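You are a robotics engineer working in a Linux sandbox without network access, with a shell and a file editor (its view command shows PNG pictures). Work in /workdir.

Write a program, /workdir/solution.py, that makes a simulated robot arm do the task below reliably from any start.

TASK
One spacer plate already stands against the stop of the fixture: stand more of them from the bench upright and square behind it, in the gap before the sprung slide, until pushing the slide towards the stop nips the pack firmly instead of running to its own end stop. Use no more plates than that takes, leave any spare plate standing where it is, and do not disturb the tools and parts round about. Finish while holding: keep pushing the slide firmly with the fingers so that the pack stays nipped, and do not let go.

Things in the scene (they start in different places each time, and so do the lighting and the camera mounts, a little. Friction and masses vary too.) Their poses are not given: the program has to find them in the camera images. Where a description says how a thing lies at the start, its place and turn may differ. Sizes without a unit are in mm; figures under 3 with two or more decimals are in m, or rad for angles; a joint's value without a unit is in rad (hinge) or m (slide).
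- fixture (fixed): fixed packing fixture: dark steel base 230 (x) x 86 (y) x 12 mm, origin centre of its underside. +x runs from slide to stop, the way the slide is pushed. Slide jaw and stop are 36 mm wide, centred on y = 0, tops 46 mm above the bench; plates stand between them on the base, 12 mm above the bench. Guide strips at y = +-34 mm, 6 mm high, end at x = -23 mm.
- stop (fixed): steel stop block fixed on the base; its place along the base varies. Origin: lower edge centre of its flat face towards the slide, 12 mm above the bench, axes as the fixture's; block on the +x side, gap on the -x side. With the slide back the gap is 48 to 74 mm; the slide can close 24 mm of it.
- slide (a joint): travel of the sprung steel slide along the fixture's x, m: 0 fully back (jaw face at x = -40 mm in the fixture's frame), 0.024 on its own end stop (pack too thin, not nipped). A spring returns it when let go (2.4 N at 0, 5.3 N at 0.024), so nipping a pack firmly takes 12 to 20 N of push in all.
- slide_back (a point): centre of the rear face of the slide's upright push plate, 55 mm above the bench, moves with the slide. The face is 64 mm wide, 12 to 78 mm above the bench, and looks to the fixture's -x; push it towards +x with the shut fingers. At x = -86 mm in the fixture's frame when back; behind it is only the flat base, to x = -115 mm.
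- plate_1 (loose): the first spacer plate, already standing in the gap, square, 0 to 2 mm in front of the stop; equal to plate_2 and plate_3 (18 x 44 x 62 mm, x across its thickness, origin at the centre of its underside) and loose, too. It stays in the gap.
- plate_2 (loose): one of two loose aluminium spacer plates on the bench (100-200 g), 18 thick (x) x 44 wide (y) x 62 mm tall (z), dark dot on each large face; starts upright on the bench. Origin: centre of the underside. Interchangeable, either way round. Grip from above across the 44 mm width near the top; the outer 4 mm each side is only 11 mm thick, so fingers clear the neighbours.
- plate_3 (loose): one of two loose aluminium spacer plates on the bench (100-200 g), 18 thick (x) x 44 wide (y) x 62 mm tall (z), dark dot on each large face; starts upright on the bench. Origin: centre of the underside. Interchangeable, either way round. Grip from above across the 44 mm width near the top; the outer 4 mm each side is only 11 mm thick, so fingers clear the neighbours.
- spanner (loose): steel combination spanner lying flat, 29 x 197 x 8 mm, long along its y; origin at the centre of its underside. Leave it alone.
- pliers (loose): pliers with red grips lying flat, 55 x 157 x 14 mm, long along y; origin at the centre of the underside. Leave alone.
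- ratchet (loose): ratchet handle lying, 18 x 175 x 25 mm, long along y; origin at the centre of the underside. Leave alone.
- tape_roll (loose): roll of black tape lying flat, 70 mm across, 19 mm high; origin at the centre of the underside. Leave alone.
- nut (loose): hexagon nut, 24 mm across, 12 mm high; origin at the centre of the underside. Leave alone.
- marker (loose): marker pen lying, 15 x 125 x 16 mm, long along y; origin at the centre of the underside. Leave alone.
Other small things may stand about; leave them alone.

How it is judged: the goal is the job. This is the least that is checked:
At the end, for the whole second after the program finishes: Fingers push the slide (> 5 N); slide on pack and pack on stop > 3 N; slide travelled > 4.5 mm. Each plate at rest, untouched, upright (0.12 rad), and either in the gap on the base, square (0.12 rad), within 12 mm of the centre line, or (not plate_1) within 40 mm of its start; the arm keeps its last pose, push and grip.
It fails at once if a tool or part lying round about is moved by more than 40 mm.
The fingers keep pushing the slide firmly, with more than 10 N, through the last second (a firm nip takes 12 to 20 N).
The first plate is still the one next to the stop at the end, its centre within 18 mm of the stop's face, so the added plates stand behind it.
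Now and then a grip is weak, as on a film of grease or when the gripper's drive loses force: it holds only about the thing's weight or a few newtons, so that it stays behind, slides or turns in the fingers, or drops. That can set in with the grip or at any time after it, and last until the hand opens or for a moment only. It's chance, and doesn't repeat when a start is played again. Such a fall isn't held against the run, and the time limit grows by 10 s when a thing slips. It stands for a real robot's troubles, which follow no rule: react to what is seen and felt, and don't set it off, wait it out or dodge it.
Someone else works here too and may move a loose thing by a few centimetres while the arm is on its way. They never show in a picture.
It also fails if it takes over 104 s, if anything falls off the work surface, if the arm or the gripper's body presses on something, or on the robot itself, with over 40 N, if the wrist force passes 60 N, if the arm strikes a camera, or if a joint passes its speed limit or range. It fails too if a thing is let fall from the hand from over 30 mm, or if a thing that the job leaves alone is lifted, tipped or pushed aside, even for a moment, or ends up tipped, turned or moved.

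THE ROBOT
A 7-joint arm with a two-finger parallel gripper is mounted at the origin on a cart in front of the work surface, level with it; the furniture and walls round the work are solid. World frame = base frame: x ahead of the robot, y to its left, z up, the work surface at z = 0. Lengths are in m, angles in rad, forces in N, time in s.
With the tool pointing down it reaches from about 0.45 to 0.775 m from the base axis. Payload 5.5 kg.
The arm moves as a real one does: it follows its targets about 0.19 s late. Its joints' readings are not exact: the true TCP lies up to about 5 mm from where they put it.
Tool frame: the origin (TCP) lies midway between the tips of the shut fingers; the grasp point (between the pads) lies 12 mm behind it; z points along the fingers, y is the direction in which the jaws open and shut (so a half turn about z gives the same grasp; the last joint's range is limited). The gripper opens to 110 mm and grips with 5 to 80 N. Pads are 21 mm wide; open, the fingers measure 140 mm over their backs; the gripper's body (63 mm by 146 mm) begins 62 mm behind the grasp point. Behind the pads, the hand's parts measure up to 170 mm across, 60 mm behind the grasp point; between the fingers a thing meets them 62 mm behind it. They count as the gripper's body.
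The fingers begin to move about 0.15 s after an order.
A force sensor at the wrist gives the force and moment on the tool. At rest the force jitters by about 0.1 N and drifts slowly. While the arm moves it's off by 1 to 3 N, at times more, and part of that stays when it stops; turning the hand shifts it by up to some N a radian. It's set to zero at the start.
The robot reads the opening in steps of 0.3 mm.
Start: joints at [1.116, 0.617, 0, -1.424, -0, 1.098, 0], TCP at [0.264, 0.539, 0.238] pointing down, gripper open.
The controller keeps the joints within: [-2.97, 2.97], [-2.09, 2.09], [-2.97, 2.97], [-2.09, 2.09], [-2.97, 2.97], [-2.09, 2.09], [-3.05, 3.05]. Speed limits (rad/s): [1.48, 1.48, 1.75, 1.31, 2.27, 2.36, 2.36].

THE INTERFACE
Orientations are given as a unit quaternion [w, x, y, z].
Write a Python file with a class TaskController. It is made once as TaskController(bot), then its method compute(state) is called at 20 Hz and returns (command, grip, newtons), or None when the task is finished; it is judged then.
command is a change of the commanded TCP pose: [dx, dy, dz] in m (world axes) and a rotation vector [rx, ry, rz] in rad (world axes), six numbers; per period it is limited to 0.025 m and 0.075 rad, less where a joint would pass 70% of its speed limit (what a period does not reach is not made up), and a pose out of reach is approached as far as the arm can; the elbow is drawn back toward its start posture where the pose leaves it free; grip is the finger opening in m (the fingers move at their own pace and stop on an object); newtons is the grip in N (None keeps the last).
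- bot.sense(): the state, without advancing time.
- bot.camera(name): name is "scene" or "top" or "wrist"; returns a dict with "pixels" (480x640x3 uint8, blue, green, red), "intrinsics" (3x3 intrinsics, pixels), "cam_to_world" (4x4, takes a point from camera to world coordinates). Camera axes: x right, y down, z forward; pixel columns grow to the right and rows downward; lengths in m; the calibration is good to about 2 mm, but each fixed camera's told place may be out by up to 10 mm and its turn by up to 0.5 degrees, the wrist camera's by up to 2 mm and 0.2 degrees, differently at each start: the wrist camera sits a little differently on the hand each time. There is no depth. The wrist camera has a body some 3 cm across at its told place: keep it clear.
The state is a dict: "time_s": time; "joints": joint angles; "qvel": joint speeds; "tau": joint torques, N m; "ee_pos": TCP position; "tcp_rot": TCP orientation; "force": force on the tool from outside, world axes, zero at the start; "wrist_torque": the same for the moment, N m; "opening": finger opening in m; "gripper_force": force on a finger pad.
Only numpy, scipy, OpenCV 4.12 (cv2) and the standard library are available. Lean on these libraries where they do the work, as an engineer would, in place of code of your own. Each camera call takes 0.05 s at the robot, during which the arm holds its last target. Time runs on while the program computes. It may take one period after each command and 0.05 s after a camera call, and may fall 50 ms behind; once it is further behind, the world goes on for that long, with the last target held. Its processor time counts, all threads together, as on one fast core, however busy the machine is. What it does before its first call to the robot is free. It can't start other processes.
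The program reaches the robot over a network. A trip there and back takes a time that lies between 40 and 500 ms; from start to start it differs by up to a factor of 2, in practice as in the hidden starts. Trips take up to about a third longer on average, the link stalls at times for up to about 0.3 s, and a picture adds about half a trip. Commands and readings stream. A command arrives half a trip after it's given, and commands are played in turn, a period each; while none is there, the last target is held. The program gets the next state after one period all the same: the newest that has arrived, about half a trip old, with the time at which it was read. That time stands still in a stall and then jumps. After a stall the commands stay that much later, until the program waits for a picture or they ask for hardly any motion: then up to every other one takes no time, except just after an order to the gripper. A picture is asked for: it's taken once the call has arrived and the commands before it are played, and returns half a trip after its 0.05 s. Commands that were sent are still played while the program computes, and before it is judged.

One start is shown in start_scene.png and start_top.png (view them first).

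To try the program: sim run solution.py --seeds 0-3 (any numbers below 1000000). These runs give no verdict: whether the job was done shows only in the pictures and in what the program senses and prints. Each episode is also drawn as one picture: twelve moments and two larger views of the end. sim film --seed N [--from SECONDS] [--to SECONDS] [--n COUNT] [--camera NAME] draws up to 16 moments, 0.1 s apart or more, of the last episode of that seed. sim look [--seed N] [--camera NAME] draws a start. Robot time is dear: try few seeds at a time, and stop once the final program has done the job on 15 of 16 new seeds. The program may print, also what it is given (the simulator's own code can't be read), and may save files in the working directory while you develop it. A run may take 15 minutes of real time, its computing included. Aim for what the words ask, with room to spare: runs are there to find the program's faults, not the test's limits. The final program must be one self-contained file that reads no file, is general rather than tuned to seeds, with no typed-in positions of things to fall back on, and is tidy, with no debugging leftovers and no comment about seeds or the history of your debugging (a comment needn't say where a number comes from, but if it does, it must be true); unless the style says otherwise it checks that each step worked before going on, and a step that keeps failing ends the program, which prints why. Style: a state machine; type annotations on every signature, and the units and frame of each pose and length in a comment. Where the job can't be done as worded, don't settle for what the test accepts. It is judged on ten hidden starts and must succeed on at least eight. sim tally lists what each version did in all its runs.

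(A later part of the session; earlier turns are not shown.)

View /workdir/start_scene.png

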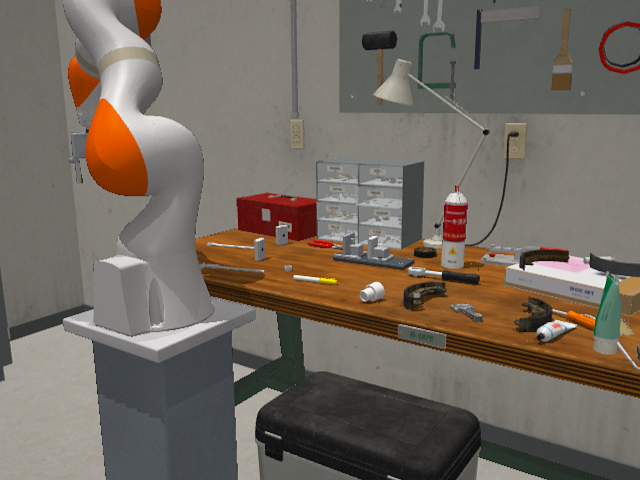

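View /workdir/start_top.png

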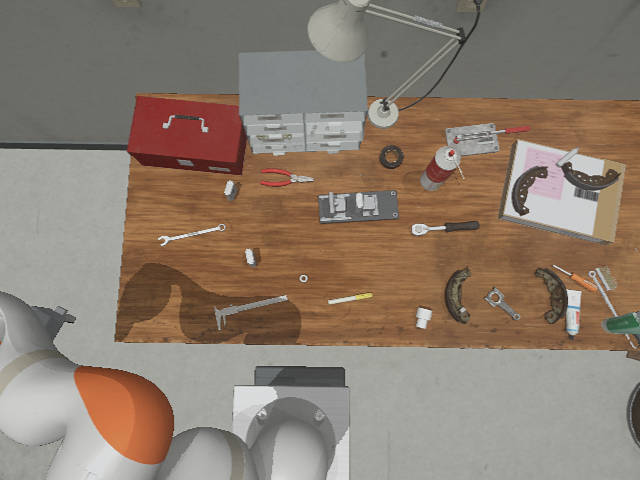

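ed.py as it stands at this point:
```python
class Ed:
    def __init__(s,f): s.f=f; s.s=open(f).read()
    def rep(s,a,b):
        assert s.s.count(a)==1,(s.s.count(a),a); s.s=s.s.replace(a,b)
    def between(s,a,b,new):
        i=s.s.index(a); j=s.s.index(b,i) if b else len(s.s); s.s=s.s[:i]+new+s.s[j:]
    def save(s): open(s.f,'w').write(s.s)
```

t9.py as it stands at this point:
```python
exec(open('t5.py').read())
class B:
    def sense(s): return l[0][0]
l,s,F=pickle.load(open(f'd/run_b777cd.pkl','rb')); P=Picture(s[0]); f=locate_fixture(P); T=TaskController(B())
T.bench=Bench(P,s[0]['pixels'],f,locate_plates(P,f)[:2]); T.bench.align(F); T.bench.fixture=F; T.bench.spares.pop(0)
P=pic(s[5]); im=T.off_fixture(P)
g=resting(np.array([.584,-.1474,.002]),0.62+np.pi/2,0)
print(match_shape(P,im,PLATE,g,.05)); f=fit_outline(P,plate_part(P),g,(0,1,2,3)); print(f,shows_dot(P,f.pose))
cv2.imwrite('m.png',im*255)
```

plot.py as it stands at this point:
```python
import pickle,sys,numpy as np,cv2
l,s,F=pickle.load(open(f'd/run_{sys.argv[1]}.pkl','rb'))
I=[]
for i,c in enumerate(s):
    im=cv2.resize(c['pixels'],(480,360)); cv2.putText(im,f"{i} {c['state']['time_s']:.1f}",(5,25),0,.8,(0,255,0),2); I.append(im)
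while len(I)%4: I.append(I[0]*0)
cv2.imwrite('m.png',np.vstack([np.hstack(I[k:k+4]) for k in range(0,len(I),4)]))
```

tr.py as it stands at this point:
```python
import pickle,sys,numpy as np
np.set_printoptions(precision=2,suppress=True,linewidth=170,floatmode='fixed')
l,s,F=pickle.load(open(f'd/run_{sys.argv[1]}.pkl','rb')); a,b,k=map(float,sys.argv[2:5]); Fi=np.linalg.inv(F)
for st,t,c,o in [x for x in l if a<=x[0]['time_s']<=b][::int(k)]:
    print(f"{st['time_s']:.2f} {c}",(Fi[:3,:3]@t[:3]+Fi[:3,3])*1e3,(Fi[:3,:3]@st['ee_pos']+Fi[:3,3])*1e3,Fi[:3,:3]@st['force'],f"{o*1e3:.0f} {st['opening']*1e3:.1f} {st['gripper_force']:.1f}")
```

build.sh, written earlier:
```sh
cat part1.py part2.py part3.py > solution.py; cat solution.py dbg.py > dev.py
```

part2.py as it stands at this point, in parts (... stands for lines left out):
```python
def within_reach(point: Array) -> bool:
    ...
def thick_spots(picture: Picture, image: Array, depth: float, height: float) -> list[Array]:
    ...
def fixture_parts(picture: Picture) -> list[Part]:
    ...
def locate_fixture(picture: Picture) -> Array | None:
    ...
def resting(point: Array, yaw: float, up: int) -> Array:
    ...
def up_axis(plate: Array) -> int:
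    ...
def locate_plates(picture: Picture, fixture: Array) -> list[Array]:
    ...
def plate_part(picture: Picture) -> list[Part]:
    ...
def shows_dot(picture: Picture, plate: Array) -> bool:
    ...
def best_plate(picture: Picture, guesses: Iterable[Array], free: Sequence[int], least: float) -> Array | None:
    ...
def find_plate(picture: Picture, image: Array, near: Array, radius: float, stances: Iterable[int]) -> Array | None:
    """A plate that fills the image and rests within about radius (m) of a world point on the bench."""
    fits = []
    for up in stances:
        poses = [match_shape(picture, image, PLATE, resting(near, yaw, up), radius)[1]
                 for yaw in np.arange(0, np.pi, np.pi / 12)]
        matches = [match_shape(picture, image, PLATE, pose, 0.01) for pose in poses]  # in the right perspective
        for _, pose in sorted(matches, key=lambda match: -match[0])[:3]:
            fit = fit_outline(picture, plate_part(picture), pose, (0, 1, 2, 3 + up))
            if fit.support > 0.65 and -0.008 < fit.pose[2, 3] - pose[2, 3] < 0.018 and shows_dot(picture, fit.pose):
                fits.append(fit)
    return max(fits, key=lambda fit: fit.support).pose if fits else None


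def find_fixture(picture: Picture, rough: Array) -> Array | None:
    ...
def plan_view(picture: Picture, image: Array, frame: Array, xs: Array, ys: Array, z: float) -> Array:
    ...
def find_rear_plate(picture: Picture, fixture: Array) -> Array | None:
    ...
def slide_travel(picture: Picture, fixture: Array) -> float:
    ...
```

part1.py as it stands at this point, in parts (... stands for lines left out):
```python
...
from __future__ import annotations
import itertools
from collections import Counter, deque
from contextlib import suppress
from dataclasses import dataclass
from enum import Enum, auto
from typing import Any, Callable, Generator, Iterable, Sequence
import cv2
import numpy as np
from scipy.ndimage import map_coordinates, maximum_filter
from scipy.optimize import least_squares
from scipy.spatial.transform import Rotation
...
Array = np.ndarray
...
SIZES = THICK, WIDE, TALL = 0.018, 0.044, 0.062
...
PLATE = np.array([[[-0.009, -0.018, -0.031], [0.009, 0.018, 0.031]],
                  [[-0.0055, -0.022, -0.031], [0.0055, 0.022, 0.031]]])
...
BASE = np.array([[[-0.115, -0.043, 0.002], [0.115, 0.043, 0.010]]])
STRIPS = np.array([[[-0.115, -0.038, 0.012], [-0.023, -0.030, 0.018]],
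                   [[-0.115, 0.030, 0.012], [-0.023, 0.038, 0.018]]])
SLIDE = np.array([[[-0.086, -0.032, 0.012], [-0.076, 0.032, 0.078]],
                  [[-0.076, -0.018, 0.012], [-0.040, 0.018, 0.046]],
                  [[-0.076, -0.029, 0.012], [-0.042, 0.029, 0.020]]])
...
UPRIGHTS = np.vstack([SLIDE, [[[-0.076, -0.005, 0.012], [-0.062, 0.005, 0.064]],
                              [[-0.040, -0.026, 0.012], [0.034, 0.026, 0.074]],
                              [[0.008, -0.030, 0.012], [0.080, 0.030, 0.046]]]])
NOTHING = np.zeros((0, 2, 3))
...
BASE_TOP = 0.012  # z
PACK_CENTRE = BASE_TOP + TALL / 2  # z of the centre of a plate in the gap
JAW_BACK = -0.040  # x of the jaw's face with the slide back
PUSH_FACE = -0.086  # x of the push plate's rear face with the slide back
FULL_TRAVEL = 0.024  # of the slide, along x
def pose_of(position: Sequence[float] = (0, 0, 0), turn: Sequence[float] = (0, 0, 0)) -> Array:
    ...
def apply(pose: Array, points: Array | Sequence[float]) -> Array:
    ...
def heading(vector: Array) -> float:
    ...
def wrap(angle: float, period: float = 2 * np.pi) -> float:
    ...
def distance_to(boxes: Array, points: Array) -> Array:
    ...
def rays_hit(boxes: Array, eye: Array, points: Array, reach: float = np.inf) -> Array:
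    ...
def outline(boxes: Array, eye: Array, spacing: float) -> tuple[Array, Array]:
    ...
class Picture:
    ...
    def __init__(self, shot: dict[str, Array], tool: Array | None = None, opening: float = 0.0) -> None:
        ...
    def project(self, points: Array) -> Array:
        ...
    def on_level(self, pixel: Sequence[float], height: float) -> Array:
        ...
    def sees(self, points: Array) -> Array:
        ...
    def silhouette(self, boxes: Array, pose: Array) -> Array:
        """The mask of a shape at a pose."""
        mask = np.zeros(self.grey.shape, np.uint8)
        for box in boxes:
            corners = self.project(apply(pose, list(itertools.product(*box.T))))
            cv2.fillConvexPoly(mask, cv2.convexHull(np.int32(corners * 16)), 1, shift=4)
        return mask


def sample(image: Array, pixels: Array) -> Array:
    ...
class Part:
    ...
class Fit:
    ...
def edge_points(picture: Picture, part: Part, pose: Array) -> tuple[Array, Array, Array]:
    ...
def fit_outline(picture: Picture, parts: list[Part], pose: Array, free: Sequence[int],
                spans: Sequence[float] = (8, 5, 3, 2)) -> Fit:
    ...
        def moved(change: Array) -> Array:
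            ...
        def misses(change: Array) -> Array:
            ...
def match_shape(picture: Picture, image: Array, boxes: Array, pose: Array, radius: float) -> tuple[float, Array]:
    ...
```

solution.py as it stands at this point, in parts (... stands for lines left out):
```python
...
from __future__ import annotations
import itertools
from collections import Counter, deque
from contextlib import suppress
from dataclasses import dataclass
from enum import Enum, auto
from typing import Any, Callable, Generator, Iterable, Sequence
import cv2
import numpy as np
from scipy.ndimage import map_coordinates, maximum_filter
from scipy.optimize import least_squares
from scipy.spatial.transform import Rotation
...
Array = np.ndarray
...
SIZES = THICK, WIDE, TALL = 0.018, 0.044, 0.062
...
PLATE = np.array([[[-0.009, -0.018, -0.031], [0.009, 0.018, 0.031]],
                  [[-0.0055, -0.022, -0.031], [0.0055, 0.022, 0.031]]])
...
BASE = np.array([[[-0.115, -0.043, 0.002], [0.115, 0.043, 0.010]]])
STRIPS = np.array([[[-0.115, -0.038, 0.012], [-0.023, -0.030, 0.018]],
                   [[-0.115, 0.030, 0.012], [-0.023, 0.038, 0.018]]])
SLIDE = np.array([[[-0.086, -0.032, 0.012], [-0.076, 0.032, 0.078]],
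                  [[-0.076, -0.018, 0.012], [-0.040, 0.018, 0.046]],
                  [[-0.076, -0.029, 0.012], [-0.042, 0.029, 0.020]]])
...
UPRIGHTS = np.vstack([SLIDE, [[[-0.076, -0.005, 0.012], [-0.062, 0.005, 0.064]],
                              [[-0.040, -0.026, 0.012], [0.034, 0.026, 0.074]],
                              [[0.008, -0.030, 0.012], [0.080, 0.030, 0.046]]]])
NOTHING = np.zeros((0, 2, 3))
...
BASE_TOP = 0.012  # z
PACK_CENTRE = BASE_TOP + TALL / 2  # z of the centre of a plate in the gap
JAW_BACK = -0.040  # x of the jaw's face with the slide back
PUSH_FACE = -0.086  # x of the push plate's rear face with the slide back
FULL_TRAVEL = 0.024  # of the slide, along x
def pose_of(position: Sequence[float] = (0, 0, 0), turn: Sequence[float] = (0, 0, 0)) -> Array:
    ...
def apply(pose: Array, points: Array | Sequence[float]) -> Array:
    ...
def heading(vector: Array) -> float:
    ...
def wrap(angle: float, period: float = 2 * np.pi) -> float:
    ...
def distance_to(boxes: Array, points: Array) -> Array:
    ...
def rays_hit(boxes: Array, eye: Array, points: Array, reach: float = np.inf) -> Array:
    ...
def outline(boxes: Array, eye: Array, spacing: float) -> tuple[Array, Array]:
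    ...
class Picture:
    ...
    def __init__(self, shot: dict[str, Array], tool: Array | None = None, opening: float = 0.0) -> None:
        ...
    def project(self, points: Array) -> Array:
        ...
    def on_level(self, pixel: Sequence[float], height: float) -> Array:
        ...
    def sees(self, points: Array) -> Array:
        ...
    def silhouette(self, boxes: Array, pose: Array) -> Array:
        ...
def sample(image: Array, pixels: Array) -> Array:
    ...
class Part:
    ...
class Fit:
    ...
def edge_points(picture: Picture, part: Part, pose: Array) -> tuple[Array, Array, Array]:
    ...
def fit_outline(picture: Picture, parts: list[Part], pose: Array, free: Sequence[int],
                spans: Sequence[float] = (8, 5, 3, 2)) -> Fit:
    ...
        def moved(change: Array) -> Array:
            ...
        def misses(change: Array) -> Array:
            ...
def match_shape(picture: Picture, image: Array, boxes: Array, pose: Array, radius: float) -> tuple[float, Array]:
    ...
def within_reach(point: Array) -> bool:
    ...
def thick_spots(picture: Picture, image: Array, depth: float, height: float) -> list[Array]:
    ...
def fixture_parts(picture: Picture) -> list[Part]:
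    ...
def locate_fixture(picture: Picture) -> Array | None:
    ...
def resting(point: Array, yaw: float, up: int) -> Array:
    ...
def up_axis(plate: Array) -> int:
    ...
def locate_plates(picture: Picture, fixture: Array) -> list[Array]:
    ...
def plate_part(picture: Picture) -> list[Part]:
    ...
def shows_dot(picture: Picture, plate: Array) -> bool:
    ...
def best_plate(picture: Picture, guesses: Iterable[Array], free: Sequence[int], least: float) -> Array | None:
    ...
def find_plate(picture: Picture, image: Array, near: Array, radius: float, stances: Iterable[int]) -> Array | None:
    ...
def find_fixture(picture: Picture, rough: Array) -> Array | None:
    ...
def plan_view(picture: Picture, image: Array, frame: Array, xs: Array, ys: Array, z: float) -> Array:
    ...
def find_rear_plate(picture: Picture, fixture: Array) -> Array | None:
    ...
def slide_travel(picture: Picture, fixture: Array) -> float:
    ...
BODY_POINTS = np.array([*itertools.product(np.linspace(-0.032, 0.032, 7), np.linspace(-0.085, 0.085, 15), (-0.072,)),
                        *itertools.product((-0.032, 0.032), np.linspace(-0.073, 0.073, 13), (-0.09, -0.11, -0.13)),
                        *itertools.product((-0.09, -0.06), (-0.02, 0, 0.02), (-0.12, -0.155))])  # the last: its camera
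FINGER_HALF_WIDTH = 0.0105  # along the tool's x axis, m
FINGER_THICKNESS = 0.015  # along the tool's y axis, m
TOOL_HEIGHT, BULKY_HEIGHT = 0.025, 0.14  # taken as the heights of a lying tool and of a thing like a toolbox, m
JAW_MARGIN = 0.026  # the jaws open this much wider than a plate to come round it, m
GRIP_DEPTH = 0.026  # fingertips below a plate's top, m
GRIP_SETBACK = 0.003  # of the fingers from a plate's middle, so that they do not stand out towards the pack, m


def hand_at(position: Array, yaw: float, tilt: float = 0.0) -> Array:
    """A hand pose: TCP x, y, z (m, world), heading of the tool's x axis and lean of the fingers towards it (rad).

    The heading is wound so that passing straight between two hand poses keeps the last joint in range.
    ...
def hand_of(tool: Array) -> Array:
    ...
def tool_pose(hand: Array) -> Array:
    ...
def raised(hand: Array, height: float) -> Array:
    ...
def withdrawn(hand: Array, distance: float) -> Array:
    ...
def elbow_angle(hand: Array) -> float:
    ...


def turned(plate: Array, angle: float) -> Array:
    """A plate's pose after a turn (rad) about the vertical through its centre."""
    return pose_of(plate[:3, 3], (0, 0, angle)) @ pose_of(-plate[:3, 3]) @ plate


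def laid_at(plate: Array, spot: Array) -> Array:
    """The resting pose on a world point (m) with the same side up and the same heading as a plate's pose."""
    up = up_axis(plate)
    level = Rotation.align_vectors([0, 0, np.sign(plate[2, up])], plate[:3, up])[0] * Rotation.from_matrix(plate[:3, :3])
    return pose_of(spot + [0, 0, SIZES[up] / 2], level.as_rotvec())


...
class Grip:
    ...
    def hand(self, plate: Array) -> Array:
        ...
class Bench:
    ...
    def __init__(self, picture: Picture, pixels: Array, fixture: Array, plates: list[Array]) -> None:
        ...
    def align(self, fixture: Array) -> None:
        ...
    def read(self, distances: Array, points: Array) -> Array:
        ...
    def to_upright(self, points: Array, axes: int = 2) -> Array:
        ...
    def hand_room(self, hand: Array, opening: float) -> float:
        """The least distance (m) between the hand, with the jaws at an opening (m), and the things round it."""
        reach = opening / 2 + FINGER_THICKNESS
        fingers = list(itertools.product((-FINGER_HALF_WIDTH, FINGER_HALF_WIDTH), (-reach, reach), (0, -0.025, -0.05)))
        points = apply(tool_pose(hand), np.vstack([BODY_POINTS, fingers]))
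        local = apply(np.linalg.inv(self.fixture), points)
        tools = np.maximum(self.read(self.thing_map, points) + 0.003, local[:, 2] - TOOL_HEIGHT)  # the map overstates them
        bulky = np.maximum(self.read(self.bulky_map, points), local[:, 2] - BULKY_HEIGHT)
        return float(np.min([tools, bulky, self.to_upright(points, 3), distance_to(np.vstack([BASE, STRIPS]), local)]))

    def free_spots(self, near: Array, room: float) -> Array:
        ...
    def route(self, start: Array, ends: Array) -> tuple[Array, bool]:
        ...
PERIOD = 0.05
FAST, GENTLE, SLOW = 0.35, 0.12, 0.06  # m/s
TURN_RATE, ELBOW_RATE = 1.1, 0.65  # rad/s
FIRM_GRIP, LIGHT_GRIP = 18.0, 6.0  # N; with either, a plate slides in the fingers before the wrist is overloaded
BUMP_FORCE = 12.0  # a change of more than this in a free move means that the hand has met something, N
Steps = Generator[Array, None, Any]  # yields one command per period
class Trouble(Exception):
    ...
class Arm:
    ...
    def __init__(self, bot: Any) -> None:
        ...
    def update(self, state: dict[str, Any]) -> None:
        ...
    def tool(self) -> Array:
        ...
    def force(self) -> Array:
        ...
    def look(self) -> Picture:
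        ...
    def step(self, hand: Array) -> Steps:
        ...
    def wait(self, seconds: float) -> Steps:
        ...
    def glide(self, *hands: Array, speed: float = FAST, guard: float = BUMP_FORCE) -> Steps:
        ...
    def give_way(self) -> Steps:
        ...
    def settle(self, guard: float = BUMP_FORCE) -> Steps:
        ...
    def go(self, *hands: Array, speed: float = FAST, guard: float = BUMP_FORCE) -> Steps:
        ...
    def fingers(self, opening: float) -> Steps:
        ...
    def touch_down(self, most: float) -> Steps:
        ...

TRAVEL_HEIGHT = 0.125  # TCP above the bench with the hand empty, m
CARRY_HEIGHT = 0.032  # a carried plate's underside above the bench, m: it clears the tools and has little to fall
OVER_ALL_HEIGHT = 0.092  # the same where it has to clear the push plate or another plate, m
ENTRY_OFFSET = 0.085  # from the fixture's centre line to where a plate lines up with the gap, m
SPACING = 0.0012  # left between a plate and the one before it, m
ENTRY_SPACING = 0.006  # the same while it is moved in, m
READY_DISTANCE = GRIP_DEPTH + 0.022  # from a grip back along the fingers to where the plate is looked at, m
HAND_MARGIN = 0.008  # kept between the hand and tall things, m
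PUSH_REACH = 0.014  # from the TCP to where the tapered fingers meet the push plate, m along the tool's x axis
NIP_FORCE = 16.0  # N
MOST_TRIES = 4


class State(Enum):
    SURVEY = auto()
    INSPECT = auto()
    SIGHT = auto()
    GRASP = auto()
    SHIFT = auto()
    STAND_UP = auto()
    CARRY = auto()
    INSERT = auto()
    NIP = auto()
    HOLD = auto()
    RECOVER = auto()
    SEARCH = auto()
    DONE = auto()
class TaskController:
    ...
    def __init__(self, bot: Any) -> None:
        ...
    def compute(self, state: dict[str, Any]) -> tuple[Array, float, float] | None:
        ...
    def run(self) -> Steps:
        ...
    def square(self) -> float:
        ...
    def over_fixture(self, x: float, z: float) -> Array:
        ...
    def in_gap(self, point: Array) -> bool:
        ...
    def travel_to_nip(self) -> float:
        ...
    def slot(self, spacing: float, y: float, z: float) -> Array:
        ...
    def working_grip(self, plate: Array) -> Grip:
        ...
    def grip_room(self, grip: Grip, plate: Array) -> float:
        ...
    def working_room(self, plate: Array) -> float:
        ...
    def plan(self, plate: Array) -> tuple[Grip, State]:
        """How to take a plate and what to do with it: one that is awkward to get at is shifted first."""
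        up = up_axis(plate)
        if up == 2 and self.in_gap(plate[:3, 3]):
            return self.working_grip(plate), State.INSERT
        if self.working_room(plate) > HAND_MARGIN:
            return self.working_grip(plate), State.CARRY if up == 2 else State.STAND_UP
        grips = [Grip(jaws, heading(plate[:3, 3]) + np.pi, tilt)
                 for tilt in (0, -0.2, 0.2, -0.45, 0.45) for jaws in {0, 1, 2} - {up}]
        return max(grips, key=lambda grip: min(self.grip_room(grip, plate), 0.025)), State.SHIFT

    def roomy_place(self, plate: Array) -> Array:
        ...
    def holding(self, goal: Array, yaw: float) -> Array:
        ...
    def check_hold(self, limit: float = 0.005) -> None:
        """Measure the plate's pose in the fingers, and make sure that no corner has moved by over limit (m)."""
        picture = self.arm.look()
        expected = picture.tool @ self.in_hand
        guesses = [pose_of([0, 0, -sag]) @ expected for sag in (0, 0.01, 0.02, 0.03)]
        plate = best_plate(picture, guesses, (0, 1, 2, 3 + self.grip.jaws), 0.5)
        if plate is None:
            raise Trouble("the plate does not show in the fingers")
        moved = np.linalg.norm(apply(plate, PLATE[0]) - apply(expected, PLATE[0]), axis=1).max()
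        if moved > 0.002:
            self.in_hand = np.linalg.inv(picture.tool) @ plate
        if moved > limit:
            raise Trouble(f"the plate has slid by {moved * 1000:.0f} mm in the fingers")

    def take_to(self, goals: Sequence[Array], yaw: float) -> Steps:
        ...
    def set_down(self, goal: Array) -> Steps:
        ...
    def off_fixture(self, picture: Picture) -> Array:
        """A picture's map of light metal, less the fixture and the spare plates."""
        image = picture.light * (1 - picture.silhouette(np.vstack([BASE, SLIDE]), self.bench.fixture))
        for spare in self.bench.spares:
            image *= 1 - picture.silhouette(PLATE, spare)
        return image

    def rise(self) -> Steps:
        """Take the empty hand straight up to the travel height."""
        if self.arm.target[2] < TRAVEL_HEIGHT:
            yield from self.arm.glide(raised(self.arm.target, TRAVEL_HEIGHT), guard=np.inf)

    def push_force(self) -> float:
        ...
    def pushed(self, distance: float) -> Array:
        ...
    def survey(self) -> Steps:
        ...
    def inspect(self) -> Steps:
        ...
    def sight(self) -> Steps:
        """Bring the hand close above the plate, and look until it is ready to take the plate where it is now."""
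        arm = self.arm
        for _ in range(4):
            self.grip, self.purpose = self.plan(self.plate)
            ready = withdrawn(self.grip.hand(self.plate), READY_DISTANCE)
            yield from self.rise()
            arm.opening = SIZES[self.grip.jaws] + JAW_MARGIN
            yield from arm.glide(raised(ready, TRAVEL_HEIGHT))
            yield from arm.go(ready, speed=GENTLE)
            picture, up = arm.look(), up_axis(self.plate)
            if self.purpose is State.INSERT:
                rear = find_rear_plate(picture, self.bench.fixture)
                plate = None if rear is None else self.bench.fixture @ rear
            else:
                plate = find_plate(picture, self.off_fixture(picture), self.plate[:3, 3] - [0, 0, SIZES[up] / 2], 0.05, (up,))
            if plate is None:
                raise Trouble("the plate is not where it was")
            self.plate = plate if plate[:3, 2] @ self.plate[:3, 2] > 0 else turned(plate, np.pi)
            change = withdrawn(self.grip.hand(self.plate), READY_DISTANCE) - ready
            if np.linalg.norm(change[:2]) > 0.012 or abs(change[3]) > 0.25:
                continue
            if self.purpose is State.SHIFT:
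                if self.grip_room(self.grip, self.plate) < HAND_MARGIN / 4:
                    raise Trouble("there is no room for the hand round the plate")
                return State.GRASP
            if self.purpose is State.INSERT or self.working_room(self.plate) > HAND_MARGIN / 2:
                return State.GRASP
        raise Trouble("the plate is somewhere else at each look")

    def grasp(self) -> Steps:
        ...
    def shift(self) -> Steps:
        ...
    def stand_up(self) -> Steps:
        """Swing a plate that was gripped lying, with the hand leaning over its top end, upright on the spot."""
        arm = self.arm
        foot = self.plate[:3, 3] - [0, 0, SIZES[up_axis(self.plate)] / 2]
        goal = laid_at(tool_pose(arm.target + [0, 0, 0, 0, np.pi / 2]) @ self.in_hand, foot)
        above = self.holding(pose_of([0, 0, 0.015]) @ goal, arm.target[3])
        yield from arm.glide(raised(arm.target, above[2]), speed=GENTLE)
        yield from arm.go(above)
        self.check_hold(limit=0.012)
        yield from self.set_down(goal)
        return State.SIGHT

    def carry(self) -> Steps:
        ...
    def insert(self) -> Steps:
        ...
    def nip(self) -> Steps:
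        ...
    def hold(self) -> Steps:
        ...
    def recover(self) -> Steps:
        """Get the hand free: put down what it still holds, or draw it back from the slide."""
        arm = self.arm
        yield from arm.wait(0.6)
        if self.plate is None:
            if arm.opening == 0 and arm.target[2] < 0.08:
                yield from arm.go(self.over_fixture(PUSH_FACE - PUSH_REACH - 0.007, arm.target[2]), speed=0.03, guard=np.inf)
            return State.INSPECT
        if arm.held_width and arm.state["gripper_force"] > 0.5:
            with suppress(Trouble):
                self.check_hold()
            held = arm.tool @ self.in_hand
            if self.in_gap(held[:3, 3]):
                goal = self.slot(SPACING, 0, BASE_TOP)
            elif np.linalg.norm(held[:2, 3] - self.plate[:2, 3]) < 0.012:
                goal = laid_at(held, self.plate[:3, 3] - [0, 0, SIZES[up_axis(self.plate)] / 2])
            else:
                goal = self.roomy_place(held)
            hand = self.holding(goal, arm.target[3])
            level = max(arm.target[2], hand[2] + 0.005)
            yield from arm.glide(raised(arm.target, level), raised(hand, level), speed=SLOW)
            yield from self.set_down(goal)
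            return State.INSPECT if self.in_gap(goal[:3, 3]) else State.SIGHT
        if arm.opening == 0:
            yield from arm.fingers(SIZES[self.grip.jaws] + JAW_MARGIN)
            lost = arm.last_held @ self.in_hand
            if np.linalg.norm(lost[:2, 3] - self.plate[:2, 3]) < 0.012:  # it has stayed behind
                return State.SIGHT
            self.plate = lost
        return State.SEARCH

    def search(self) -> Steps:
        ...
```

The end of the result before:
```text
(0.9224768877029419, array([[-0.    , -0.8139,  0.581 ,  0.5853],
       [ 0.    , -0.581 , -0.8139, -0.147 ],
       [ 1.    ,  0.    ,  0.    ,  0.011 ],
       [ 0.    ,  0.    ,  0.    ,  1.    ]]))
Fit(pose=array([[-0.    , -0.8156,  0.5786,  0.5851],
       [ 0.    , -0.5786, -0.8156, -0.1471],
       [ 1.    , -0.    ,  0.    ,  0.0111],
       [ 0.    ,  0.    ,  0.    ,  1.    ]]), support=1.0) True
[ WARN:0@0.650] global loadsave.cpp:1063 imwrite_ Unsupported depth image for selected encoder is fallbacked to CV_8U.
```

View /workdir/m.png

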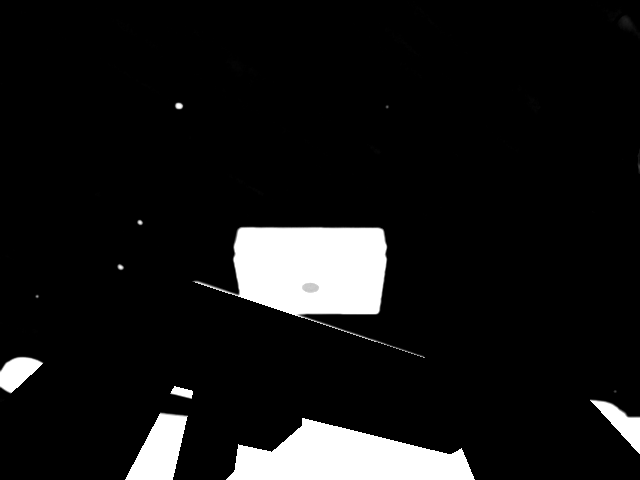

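```bash
cd /workdir; python3 - <<'E'
from ed import Ed
e=Ed('part2.py')
e.rep("pose, (0, 1, 2, 3 + up))","pose, (0, 1, 2, 3 + up), (14, 8, 5, 3, 2))")
e.save()
e=Ed('part1.py')
e.rep('''            corners = self.project(apply(pose, list(itertools.product(*box.T))))
            cv2.fillConvexPoly(mask, cv2.convexHull(np.int32(corners * 16)), 1, shift=4)
''','''            corners = apply(pose, list(itertools.product(*box.T)))
            if apply(self.to_camera, corners)[:, 2].min() > 0.02:
                cv2.fillConvexPoly(mask, cv2.convexHull(np.int32(self.project(corners) * 16)), 1, shift=4)
''')
e.save()
e=Ed('part3.py')
e.between("            picture, up = arm.look(), up_axis(self.plate)","            if plate is None:","            plate = self.refind(arm.look())\n")
e.rep("    def rise(self)",'''    def refind(self, picture: Picture) -> Array | None:
        """The present pose of the plate being worked on, if it is near its last one and has the same side up."""
        if self.purpose is State.INSERT:
            rear = find_rear_plate(picture, self.bench.fixture)
            return None if rear is None else self.bench.fixture @ rear
        up = up_axis(self.plate)
        plate = best_plate(picture, [self.plate], (0, 1, 2, 3 + up), 0.85)
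        if plate is None:
            plate = find_plate(picture, self.off_fixture(picture), footing(self.plate), 0.05, (up,))
        return plate

    def rise(self)''')
e.rep("def laid_at(",'''def footing(plate: Array) -> Array:
    """The world point (m) below a resting plate's centre on the surface that it rests on."""
    return plate[:3, 3] - [0, 0, SIZES[up_axis(plate)] / 2]


def laid_at(''')
e.rep("        foot = self.plate[:3, 3] - [0, 0, SIZES[up_axis(self.plate)] / 2]\n","")
e.rep("@ self.in_hand, foot)","@ self.in_hand, footing(self.plate))")
e.rep("laid_at(held, self.plate[:3, 3] - [0, 0, SIZES[up_axis(self.plate)] / 2])","laid_at(held, footing(self.plate))")
e.rep('''and the things round it."""
''','''and the things round it.

        It is 0 for a pose that the arm cannot take up or draw back from.
        """
        if not all(0.45 < elbow_angle(pose) < 2.05 for pose in (hand, withdrawn(hand, READY_DISTANCE))):
            return 0.0
''')
e.rep('''        """The least distance (m) between the hand, with the jaws at an opening (m), and the things round it.''','''        """The least distance (m) between the hand, with the jaws at an opening (m), and the things round it.''')
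e.rep("READY_DISTANCE = GRIP_DEPTH + 0.022  # from a grip back along the fingers to where the plate is looked at, m\n","")
e.rep("GRIP_SETBACK = 0.003","READY_DISTANCE = GRIP_DEPTH + 0.022  # from a grip back along the fingers to where the plate is looked at, m\nGRIP_SETBACK = 0.003")
e.rep("for tilt in (0, -0.2, 0.2, -0.45, 0.45)","for tilt in (0, -0.15, 0.15, -0.3, 0.3, -0.45, 0.45)")
e.save()
E
sh build.sh; cat >> t9.py <<'E'
print(find_plate(P,im,footing(g),.05,(0,)))
E
python3 t9.py 2>&1| tail -4; cat dev.py fault.py > devf.py; sim run devf.py --seeds 3,5,7 | grep -v -e '  travel' -e drawn -e survey  -e 'nip->'
```

```text
[[-0.     -0.8155  0.5787  0.5851]
 [ 0.     -0.5787 -0.8155 -0.1471]
 [ 1.      0.      0.      0.0111]
 [ 0.      0.      0.      1.    ]]
seed 3: ran (88.36 s, 1.32 s of it while the program computed)
  peaks (forces smoothed over 0.04 s; joint_speed as a share of its limit): {'wrist_N': 19.56, 'joint_speed': 0.53}; upsets: ['plate_2 was moved 25 mm at 1.9 s']
  printed:
    4.6 inspect->SIGHT fix [ 0.5108 -0.2266  0.0015] -1.446 pack [([4.6, 0.5], -0.0)] trav 36.6
    10.2 sight->GRASP [0.4356 0.2394 0.0307] up 2 -2.81 z[0. 0. 1.] 1 0.00
    12.6 grasp->CARRY 
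    FAULT lean 0.42 top towards [-0.6429  0.7659]
    22.2 s, CARRY: induced drop
    23.8 recover->SEARCH [ 0.5993 -0.1383  0.041 ] up 2 -2.44 z[-0.3  0.3  0.9] 1 0.00
    26.1 search->SIGHT [ 0.5869 -0.1201  0.0119] up 0 0.62 z[-0.6  0.8  0. ] 1 0.00
    29.8 sight->GRASP [ 0.5873 -0.1198  0.0104] up 0 0.62 z[-0.6  0.8  0. ] 2 0.15
    32.1 grasp->SHIFT 
    39.4 shift->SIGHT [ 0.6513 -0.1198  0.0105] up 0 -0.18 z[0.2 1.  0. ] 2 0.15
    44.0 sight->GRASP [ 0.6527 -0.1195  0.0116] up 0 -0.18 z[0.2 1.  0. ] 1 -0.79
    46.3 grasp->STAND_UP 
    54.4 stand_up->SIGHT [ 0.6527 -0.1195  0.0336] up 2 -0.18 z[-0.  0.  1.] 1 -0.79
    59.9 sight->GRASP [ 0.6542 -0.1207  0.0311] up 2 -0.17 z[-0.  0.  1.] 1 0.00
    62.3 grasp->CARRY 
    66.1 carry->INSERT 
    71.5 insert->INSPECT 
    73.1 inspect->NIP fix [ 0.5109 -0.2265  0.0016] -1.445 pack [([4.6, 0.5], -0.0), ([-14.6, 0.0], -0.0)] trav 18.6
    2 plates nipped with 16.4 N after 19.6 mm of travel.
    86.9 hold->DONE 
    saved b777cd
seed 5: ran (84.93 s, 1.18 s of it while the program computed)
  peaks (forces smoothed over 0.04 s; joint_speed as a share of its limit): {'wrist_N': 16.15, 'joint_speed': 0.67}
  printed:
    4.2 inspect->SIGHT fix [ 0.5803 -0.1494 -0.0024] -1.695 pack [([-0.8, 3.0], -0.0)] trav 31.2
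    7.5 sight->GRASP [0.5061 0.3368 0.0293] up 2 2.77 z[0. 0. 1.] 1 0.00
    9.7 grasp->CARRY 
    FAULT lean -0.42 top towards [-0.1212 -0.9926]
    18.7 s, CARRY: induced drop
    20.1 recover->SEARCH [ 0.4957 -0.0964  0.0372] up 2 3.02 z[-0.  -0.4  0.9] 1 0.00
    22.2 search->SIGHT [ 0.4974 -0.1176  0.0102] up 0 3.08 z[-0.1 -1.   0. ] 1 0.00
    26.0 sight->GRASP [ 0.4967 -0.1194  0.0075] up 0 3.08 z[-0.1 -1.   0. ] 2 0.00
    28.2 grasp->SHIFT 
    35.6 shift->SIGHT [ 0.4327 -0.2634  0.0066] up 0 2.59 z[-0.5 -0.9  0. ] 2 0.00
    42.4 sight->GRASP [ 0.4325 -0.2601  0.0068] up 0 2.59 z[-0.5 -0.9  0. ] 1 -0.79
    44.6 grasp->STAND_UP 
    53.2 stand_up->SIGHT [ 0.4325 -0.2601  0.0288] up 2 2.59 z[-0.  0.  1.] 1 -0.79
    56.6 sight->GRASP [ 0.4327 -0.2594  0.0277] up 2 2.59 z[-0.  0.  1.] 1 0.00
    58.8 grasp->CARRY 
    62.9 carry->INSERT 
    67.3 insert->INSPECT 
    68.6 inspect->NIP fix [ 0.5803 -0.1493 -0.0025] -1.694 pack [([-0.8, 3.0], -0.0), ([-20.0, 1.0], -0.0)] trav 13.2
    2 plates nipped with 15.7 N after 13.6 mm of travel.
    83.5 hold->DONE 
    saved 8f07d4
seed 7: ran (87.77 s, 1.48 s of it while the program computed)
  peaks (forces smoothed over 0.04 s; joint_speed as a share of its limit): {'wrist_N': 17.46, 'joint_speed': 0.7}
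  printed:
    4.6 inspect->SIGHT fix [ 0.6083 -0.1376  0.0007] -1.825 pack [([7.2, 3.0], -0.0)] trav 39.2
    8.1 sight->GRASP [0.5407 0.3392 0.0308] up 2 2.98 z[0. 0. 1.] 1 0.00
    10.5 grasp->CARRY 
    FAULT lean 0.42 top towards [0.3544 0.9351]
    19.8 s, CARRY: induced drop
    21.2 recover->SEARCH [ 0.5275 -0.0862  0.0413] up 2 2.78 z[0.1 0.4 0.9] 1 0.00
    23.4 search->SIGHT [ 0.5387 -0.0717  0.0093] up 0 -0.48 z[0.5 0.9 0. ] 1 0.00
    27.8 sight->GRASP [ 0.5391 -0.0698  0.0109] up 0 -0.48 z[0.5 0.9 0. ] 2 -0.30
    30.1 grasp->SHIFT 
       hold 5 [-0.591   0.     -1.9107] [ 0.4811  0.0779 -0.0109] -0.0
    37.7 shift->SIGHT [ 0.4911 -0.0058  0.0097] up 0 -0.01 z[0. 1. 0.] 2 -0.30
    44.5 sight->GRASP [ 0.4937 -0.0065  0.0103] up 0 -0.01 z[0. 1. 0.] 1 -0.79
    46.9 grasp->STAND_UP 
       hold 8 [1.0074 0.     1.0074] [0.5635 0.2232 0.5717] -0.038
    56.8 stand_up->SIGHT [ 0.4937 -0.0065  0.0323] up 2 -0.01 z[-0.  0.  1.] 1 -0.79
    62.4 sight->GRASP [ 0.4952 -0.0073  0.0302] up 2 -0.05 z[-0.  0.  1.] 1 0.00
    64.8 grasp->CARRY 
    68.6 carry->INSERT 
    73.5 insert->INSPECT 
    74.9 inspect->NIP fix [ 0.6082 -0.1375  0.0006] -1.825 pack [([7.2, 3.0], -0.0), ([-11.8, 0.5], -0.0)] trav 21.2
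    2 plates nipped with 16.0 N after 22.2 mm of travel.
    86.2 hold->DONE 
    saved d7bad5
3 run
```

```bash
cd /workdir; python3 plot.py d7bad5; python3 tr.py 8f07d4 70 84 8;  python3 tr.py d7bad5 46.9 57 8
```

View /workdir/m.png

```text
70.08 nip [-107.00    0.00   54.07] [-106.87    0.11  107.14] [ 1.12 -0.28  1.03] 0 0.3 0.0
70.49 nip [-107.00    0.00   50.00] [-106.94   -0.01   61.78] [ 0.53  0.12 -0.54] 0 0.3 0.0
71.22 nip [-107.00    0.00   50.00] [-106.96   -0.02   50.08] [ 0.35 -0.34 -0.12] 0 0.3 0.0
71.62 nip [-105.11    0.00   50.00] [-106.95   -0.05   50.03] [ 0.26 -0.26 -0.23] 0 0.3 0.0
72.01 nip [-99.13   0.00  50.00] [-105.32   -0.03   50.03] [ 0.17 -0.06 -0.07] 0 0.3 0.0
72.43 nip [-93.12   0.00  50.00] [-99.34  -0.04  50.03] [ 0.08 -0.01 -0.04] 0 0.3 0.0
72.83 nip [-88.04   0.00  50.00] [-93.64  -0.08  50.03] [-2.68 -0.87  0.56] 0 0.3 1.7
73.21 hold [-87.80   0.00  50.00] [-88.80  -0.14  50.02] [-3.15 -1.38  0.92] 0 0.3 1.9
73.62 hold [-87.80   0.00  50.00] [-88.08  -0.13  50.04] [-3.45 -1.27  1.13] 0 0.3 1.9
74.00 hold [-86.97   0.00  50.00] [-88.09  -0.13  50.02] [-3.58 -1.46  1.19] 0 0.3 1.9
74.42 hold [-86.97   0.00  50.00] [-87.27  -0.15  50.02] [-3.52 -1.67  1.24] 0 0.3 2.0
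74.83 hold [-86.18   0.00  50.00] [-87.25  -0.15  50.02] [-3.59 -1.70  1.37] 0 0.3 2.0
75.22 hold [-86.18   0.00  50.00] [-86.54  -0.14  50.02] [-3.79 -1.72  1.28] 0 0.3 2.0
75.63 hold [-85.50   0.00  50.00] [-86.45  -0.14  50.04] [-4.08 -2.02  1.38] 0 0.3 2.0
76.03 hold [-85.50   0.00  50.00] [-85.87  -0.16  50.03] [-4.07 -1.86  1.38] 0 0.3 2.0
76.43 hold [-84.84   0.00  50.00] [-85.82  -0.18  50.03] [-4.07 -2.02  1.49] 0 0.3 2.0
76.83 hold [-84.84   0.00  50.00] [-85.28  -0.16  50.04] [-4.49 -1.94  1.42] 0 0.3 2.2
77.23 hold [-84.19   0.00  50.00] [-85.14  -0.20  50.02] [-4.40 -1.99  1.66] 0 0.3 2.2
77.62 hold [-84.19   0.00  50.00] [-84.77  -0.18  50.02] [-4.51 -1.95  1.62] 0 0.3 2.2
78.03 hold [-84.19   0.00  50.00] [-84.49  -0.20  50.02] [-4.92 -2.09  1.83] 0 0.3 2.3
78.41 hold [-83.59   0.00  50.00] [-84.39  -0.19  50.03] [-5.10 -2.23  1.86] 0 0.3 2.4
78.83 hold [-83.59   0.00  50.00] [-83.91  -0.20  50.01] [-4.86 -2.39  1.91] 0 0.3 2.4
79.21 hold [-82.93   0.00  50.00] [-83.91  -0.20  50.02] [-4.94 -2.55  1.96] 0 0.3 2.4
79.61 hold [-82.93   0.00  50.00] [-83.28  -0.21  50.01] [-4.66 -2.53  2.41] 0 0.3 2.4
80.02 hold [-82.27   0.00  50.00] [-83.29  -0.21  50.03] [-4.78 -2.71  2.50] 0 0.3 2.4
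80.38 hold [-82.27   0.00  50.00] [-83.03  -0.18  50.07] [-9.42 -2.77  2.80] 0 0.3 4.7
80.83 hold [-81.86   0.00  50.00] [-82.97  -0.22  50.04] [-9.68 -2.72  2.77] 0 0.3 4.9
81.22 hold [-81.86   0.00  50.00] [-82.94  -0.23  50.03] [-13.73  -2.96   2.99] 0 0.3 6.9
81.62 hold [-81.73   0.00  50.00] [-82.90  -0.24  50.03] [-13.87  -3.04   3.09] 0 0.3 7.0
82.02 hold [-81.73   0.00  50.00] [-82.94  -0.23  50.03] [-15.13  -3.02   3.12] 0 0.3 7.6
82.42 hold [-81.73   0.00  50.00] [-82.92  -0.23  50.03] [-15.16  -3.02   3.14] 0 0.3 7.6
82.79 hold [-81.73   0.00  50.00] [-82.96  -0.21  50.06] [-15.34  -3.04   3.14] 0 0.3 7.7
46.94 stand_up [ -97.91 -143.81   12.06] [ -97.95 -143.77   11.23] [ 0.66 -0.95  0.08] 0 44.0 18.0
47.31 stand_up [ -97.91 -143.81   44.32] [ -97.90 -143.82   11.19] [ 0.55 -0.83 -0.71] 0 44.0 18.0
47.72 stand_up [ -97.86 -143.80   46.77] [ -98.01 -143.78   30.19] [ 0.89  0.28 -1.17] 0 44.0 18.0
48.15 stand_up [ -97.61 -143.73   46.77] [ -98.04 -143.89   46.28] [-0.21 -0.96 -1.53] 0 44.0 18.0
48.56 stand_up [ -97.35 -143.67   46.77] [ -97.46 -144.29   45.83] [ 0.82 -0.42 -0.23] 0 44.0 18.0
48.92 stand_up [ -97.09 -143.61   46.77] [ -97.33 -144.56   45.57] [ 1.44 -0.95 -1.44] 0 44.0 18.0
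49.33 stand_up [ -96.83 -143.54   46.77] [ -97.03 -144.67   45.49] [ 0.99 -0.69 -0.83] 0 44.0 18.0
49.75 stand_up [ -96.58 -143.48   46.77] [ -96.74 -144.51   45.47] [ 0.52  0.14 -0.94] 0 44.0 18.0
50.15 stand_up [ -96.53 -143.47   46.77] [ -96.69 -144.16   45.81] [ 1.93 -0.62 -1.35] 0 44.0 18.0
50.55 stand_up [ -96.53 -143.47   46.77] [ -96.43 -143.50   46.59] [ 0.76 -0.55 -1.80] 0 44.0 18.0
50.95 stand_up [ -96.53 -143.47   46.77] [ -96.50 -143.47   46.74] [ 1.06 -0.89 -1.73] 0 44.0 18.0
51.33 stand_up [ -96.53 -143.47   46.77] [ -96.54 -143.49   46.74] [ 1.00 -0.78 -1.58] 0 44.0 18.0
51.74 stand_up [ -96.53 -143.47   46.77] [ -96.51 -143.47   46.74] [ 0.90 -0.78 -1.58] 0 44.0 18.0
52.15 stand_up [ -96.53 -143.47   46.77] [ -96.50 -143.45   46.72] [ 0.95 -0.81 -1.58] 0 44.0 18.0
52.55 stand_up [ -96.53 -143.47   46.69] [ -96.51 -143.51   46.79] [ 1.27 -0.67 -1.84] 0 44.0 18.0
53.50 stand_up [ -97.05 -143.81   34.52] [ -96.51 -143.44   46.70] [ 0.89 -0.67 -2.01] 0 44.0 18.0
53.88 stand_up [ -97.08 -143.83   33.82] [ -96.90 -143.74   38.31] [ 0.63 -0.67 -1.58] 0 44.0 18.0
54.28 stand_up [ -97.08 -143.83   32.32] [ -97.10 -143.86   33.91] [ 1.03 -0.60 -1.95] 0 44.0 18.0
54.69 stand_up [ -97.08 -143.83   29.92] [ -97.08 -143.84   32.99] [ 1.09 -0.80 -1.71] 0 44.0 6.0
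55.10 stand_up [ -97.08 -143.83   27.52] [ -97.08 -143.83   30.58] [ 1.20 -0.54 -1.98] 0 44.0 6.0
55.39 stand_up [ -97.08 -143.83   26.62] [ -97.23 -143.84   29.40] [ 3.18 -0.83  9.91] 70 44.0 6.0
55.90 stand_up [ -97.08 -143.83   26.62] [ -97.11 -143.83   26.76] [ 1.18 -0.48 -0.58] 70 66.5 0.0
56.27 stand_up [ -87.98 -141.59   38.53] [ -97.14 -143.83   26.66] [ 1.30 -0.59 -0.62] 70 69.9 0.0
56.67 stand_up [ -66.26 -136.22   66.98] [ -94.04 -143.16   30.75] [ 0.79 -0.63 -1.26] 70 69.9 0.0
```

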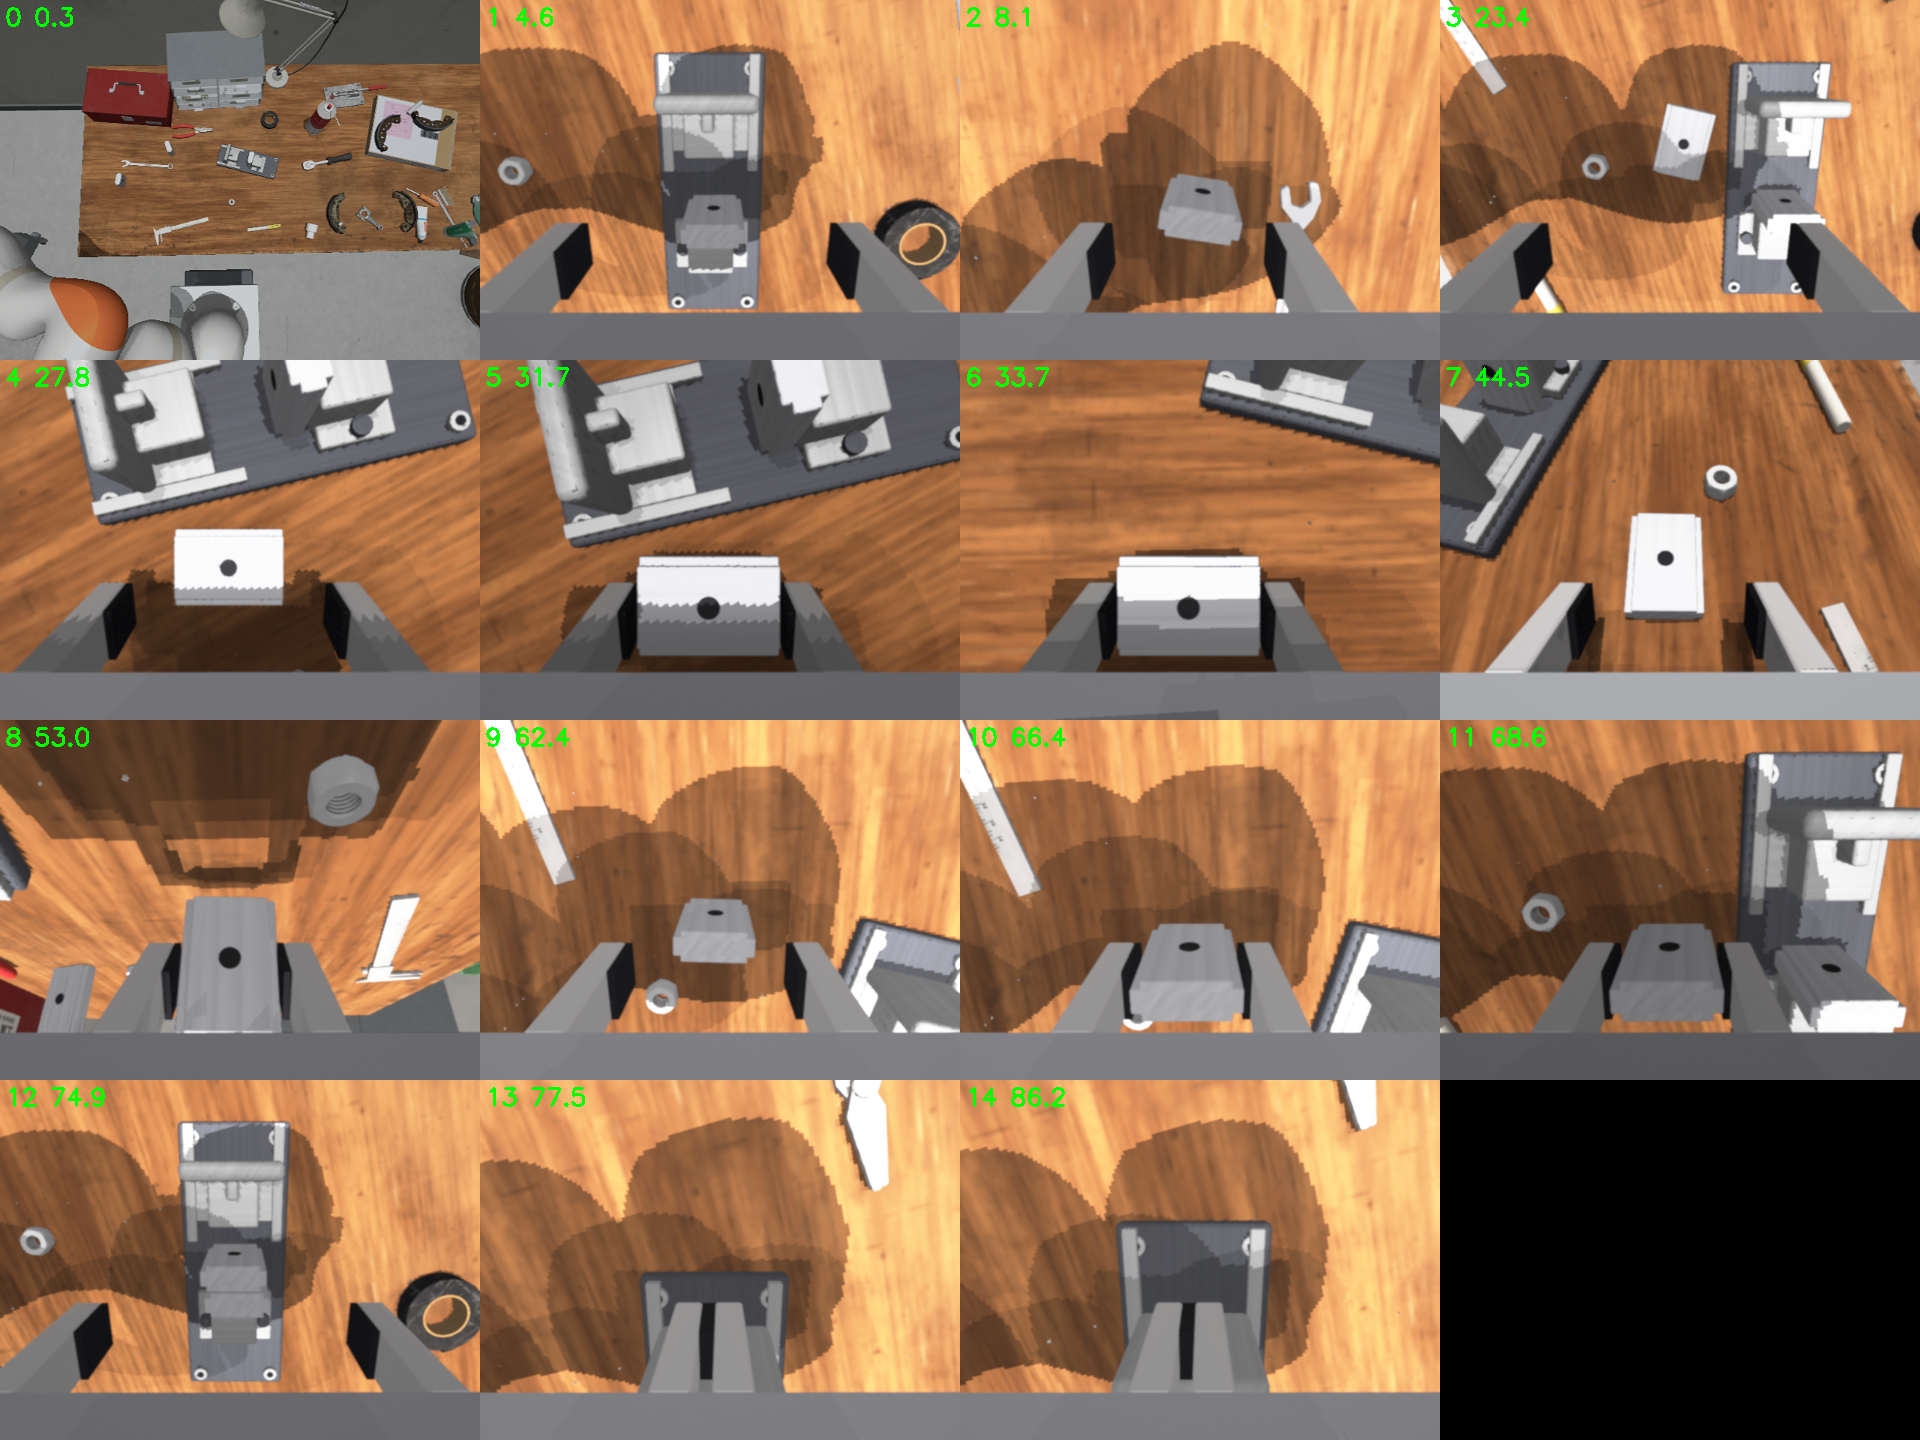

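```bash
cd /workdir; python3 - <<'E'
import pickle,glob,numpy as np
for fn in sorted(glob.glob('d/run_*.pkl')):
    l,s,F=pickle.load(open(fn,'rb')); st,t,c,o=l[-2]
    if c!='hold': continue
    ax=F[:3,0]; lead=(t[:3]-st['ee_pos'])@ax
    con=[ (x[0]['ee_pos']-F[:3,3])@ax for x in l if x[2] in('nip','hold') and x[0]['ee_pos'][2]<.055 and x[0]['gripper_force']>.5][0]
    print(fn,F[:2,3].round(2),'K',round(16/lead/1e3,1),'contact',round(con*1e3,1),'pad',round(st['gripper_force'],1),'F',(F[:3,:3].T@st['force']).round(1))
E
```

```text
d/run_171bf0.pkl [ 0.6  -0.09] K 13.9 contact -97.8 pad 7.7 F [-15.   -2.2   6.1]
d/run_2abd29.pkl [ 0.56 -0.09] K 13.7 contact -98.6 pad 7.9 F [-16.1  -2.7   6.4]
d/run_30fedc.pkl [ 0.65 -0.05] K 11.5 contact -99.0 pad 8.1 F [-16.4  -4.8   4.2]
d/run_47ffcb.pkl [ 0.55 -0.01] K 12.9 contact -98.7 pad 8.0 F [-16.9  -2.1  -1.9]
d/run_4fd04a.pkl [ 0.46 -0.18] K 15.0 contact -97.8 pad 8.4 F [-17.1  -3.7   6.6]
d/run_8f07d4.pkl [ 0.58 -0.15] K 13.1 contact -96.1 pad 7.7 F [-15.5  -3.    3.2]
d/run_a4605f.pkl [ 0.57 -0.07] K 13.4 contact -98.9 pad 7.9 F [-15.5  -0.8  -2.2]
d/run_b777cd.pkl [ 0.51 -0.23] K 14.5 contact -97.7 pad 8.1 F [-16.4  -4.1   9.6]
d/run_ccb8fa.pkl [ 0.62 -0.06] K 12.2 contact -99.4 pad 8.4 F [-17.1  -3.8   7. ]
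d/run_d7bad5.pkl [ 0.61 -0.14] K 11.1 contact -98.5 pad 8.2 F [-16.2  -4.7   2. ]
```

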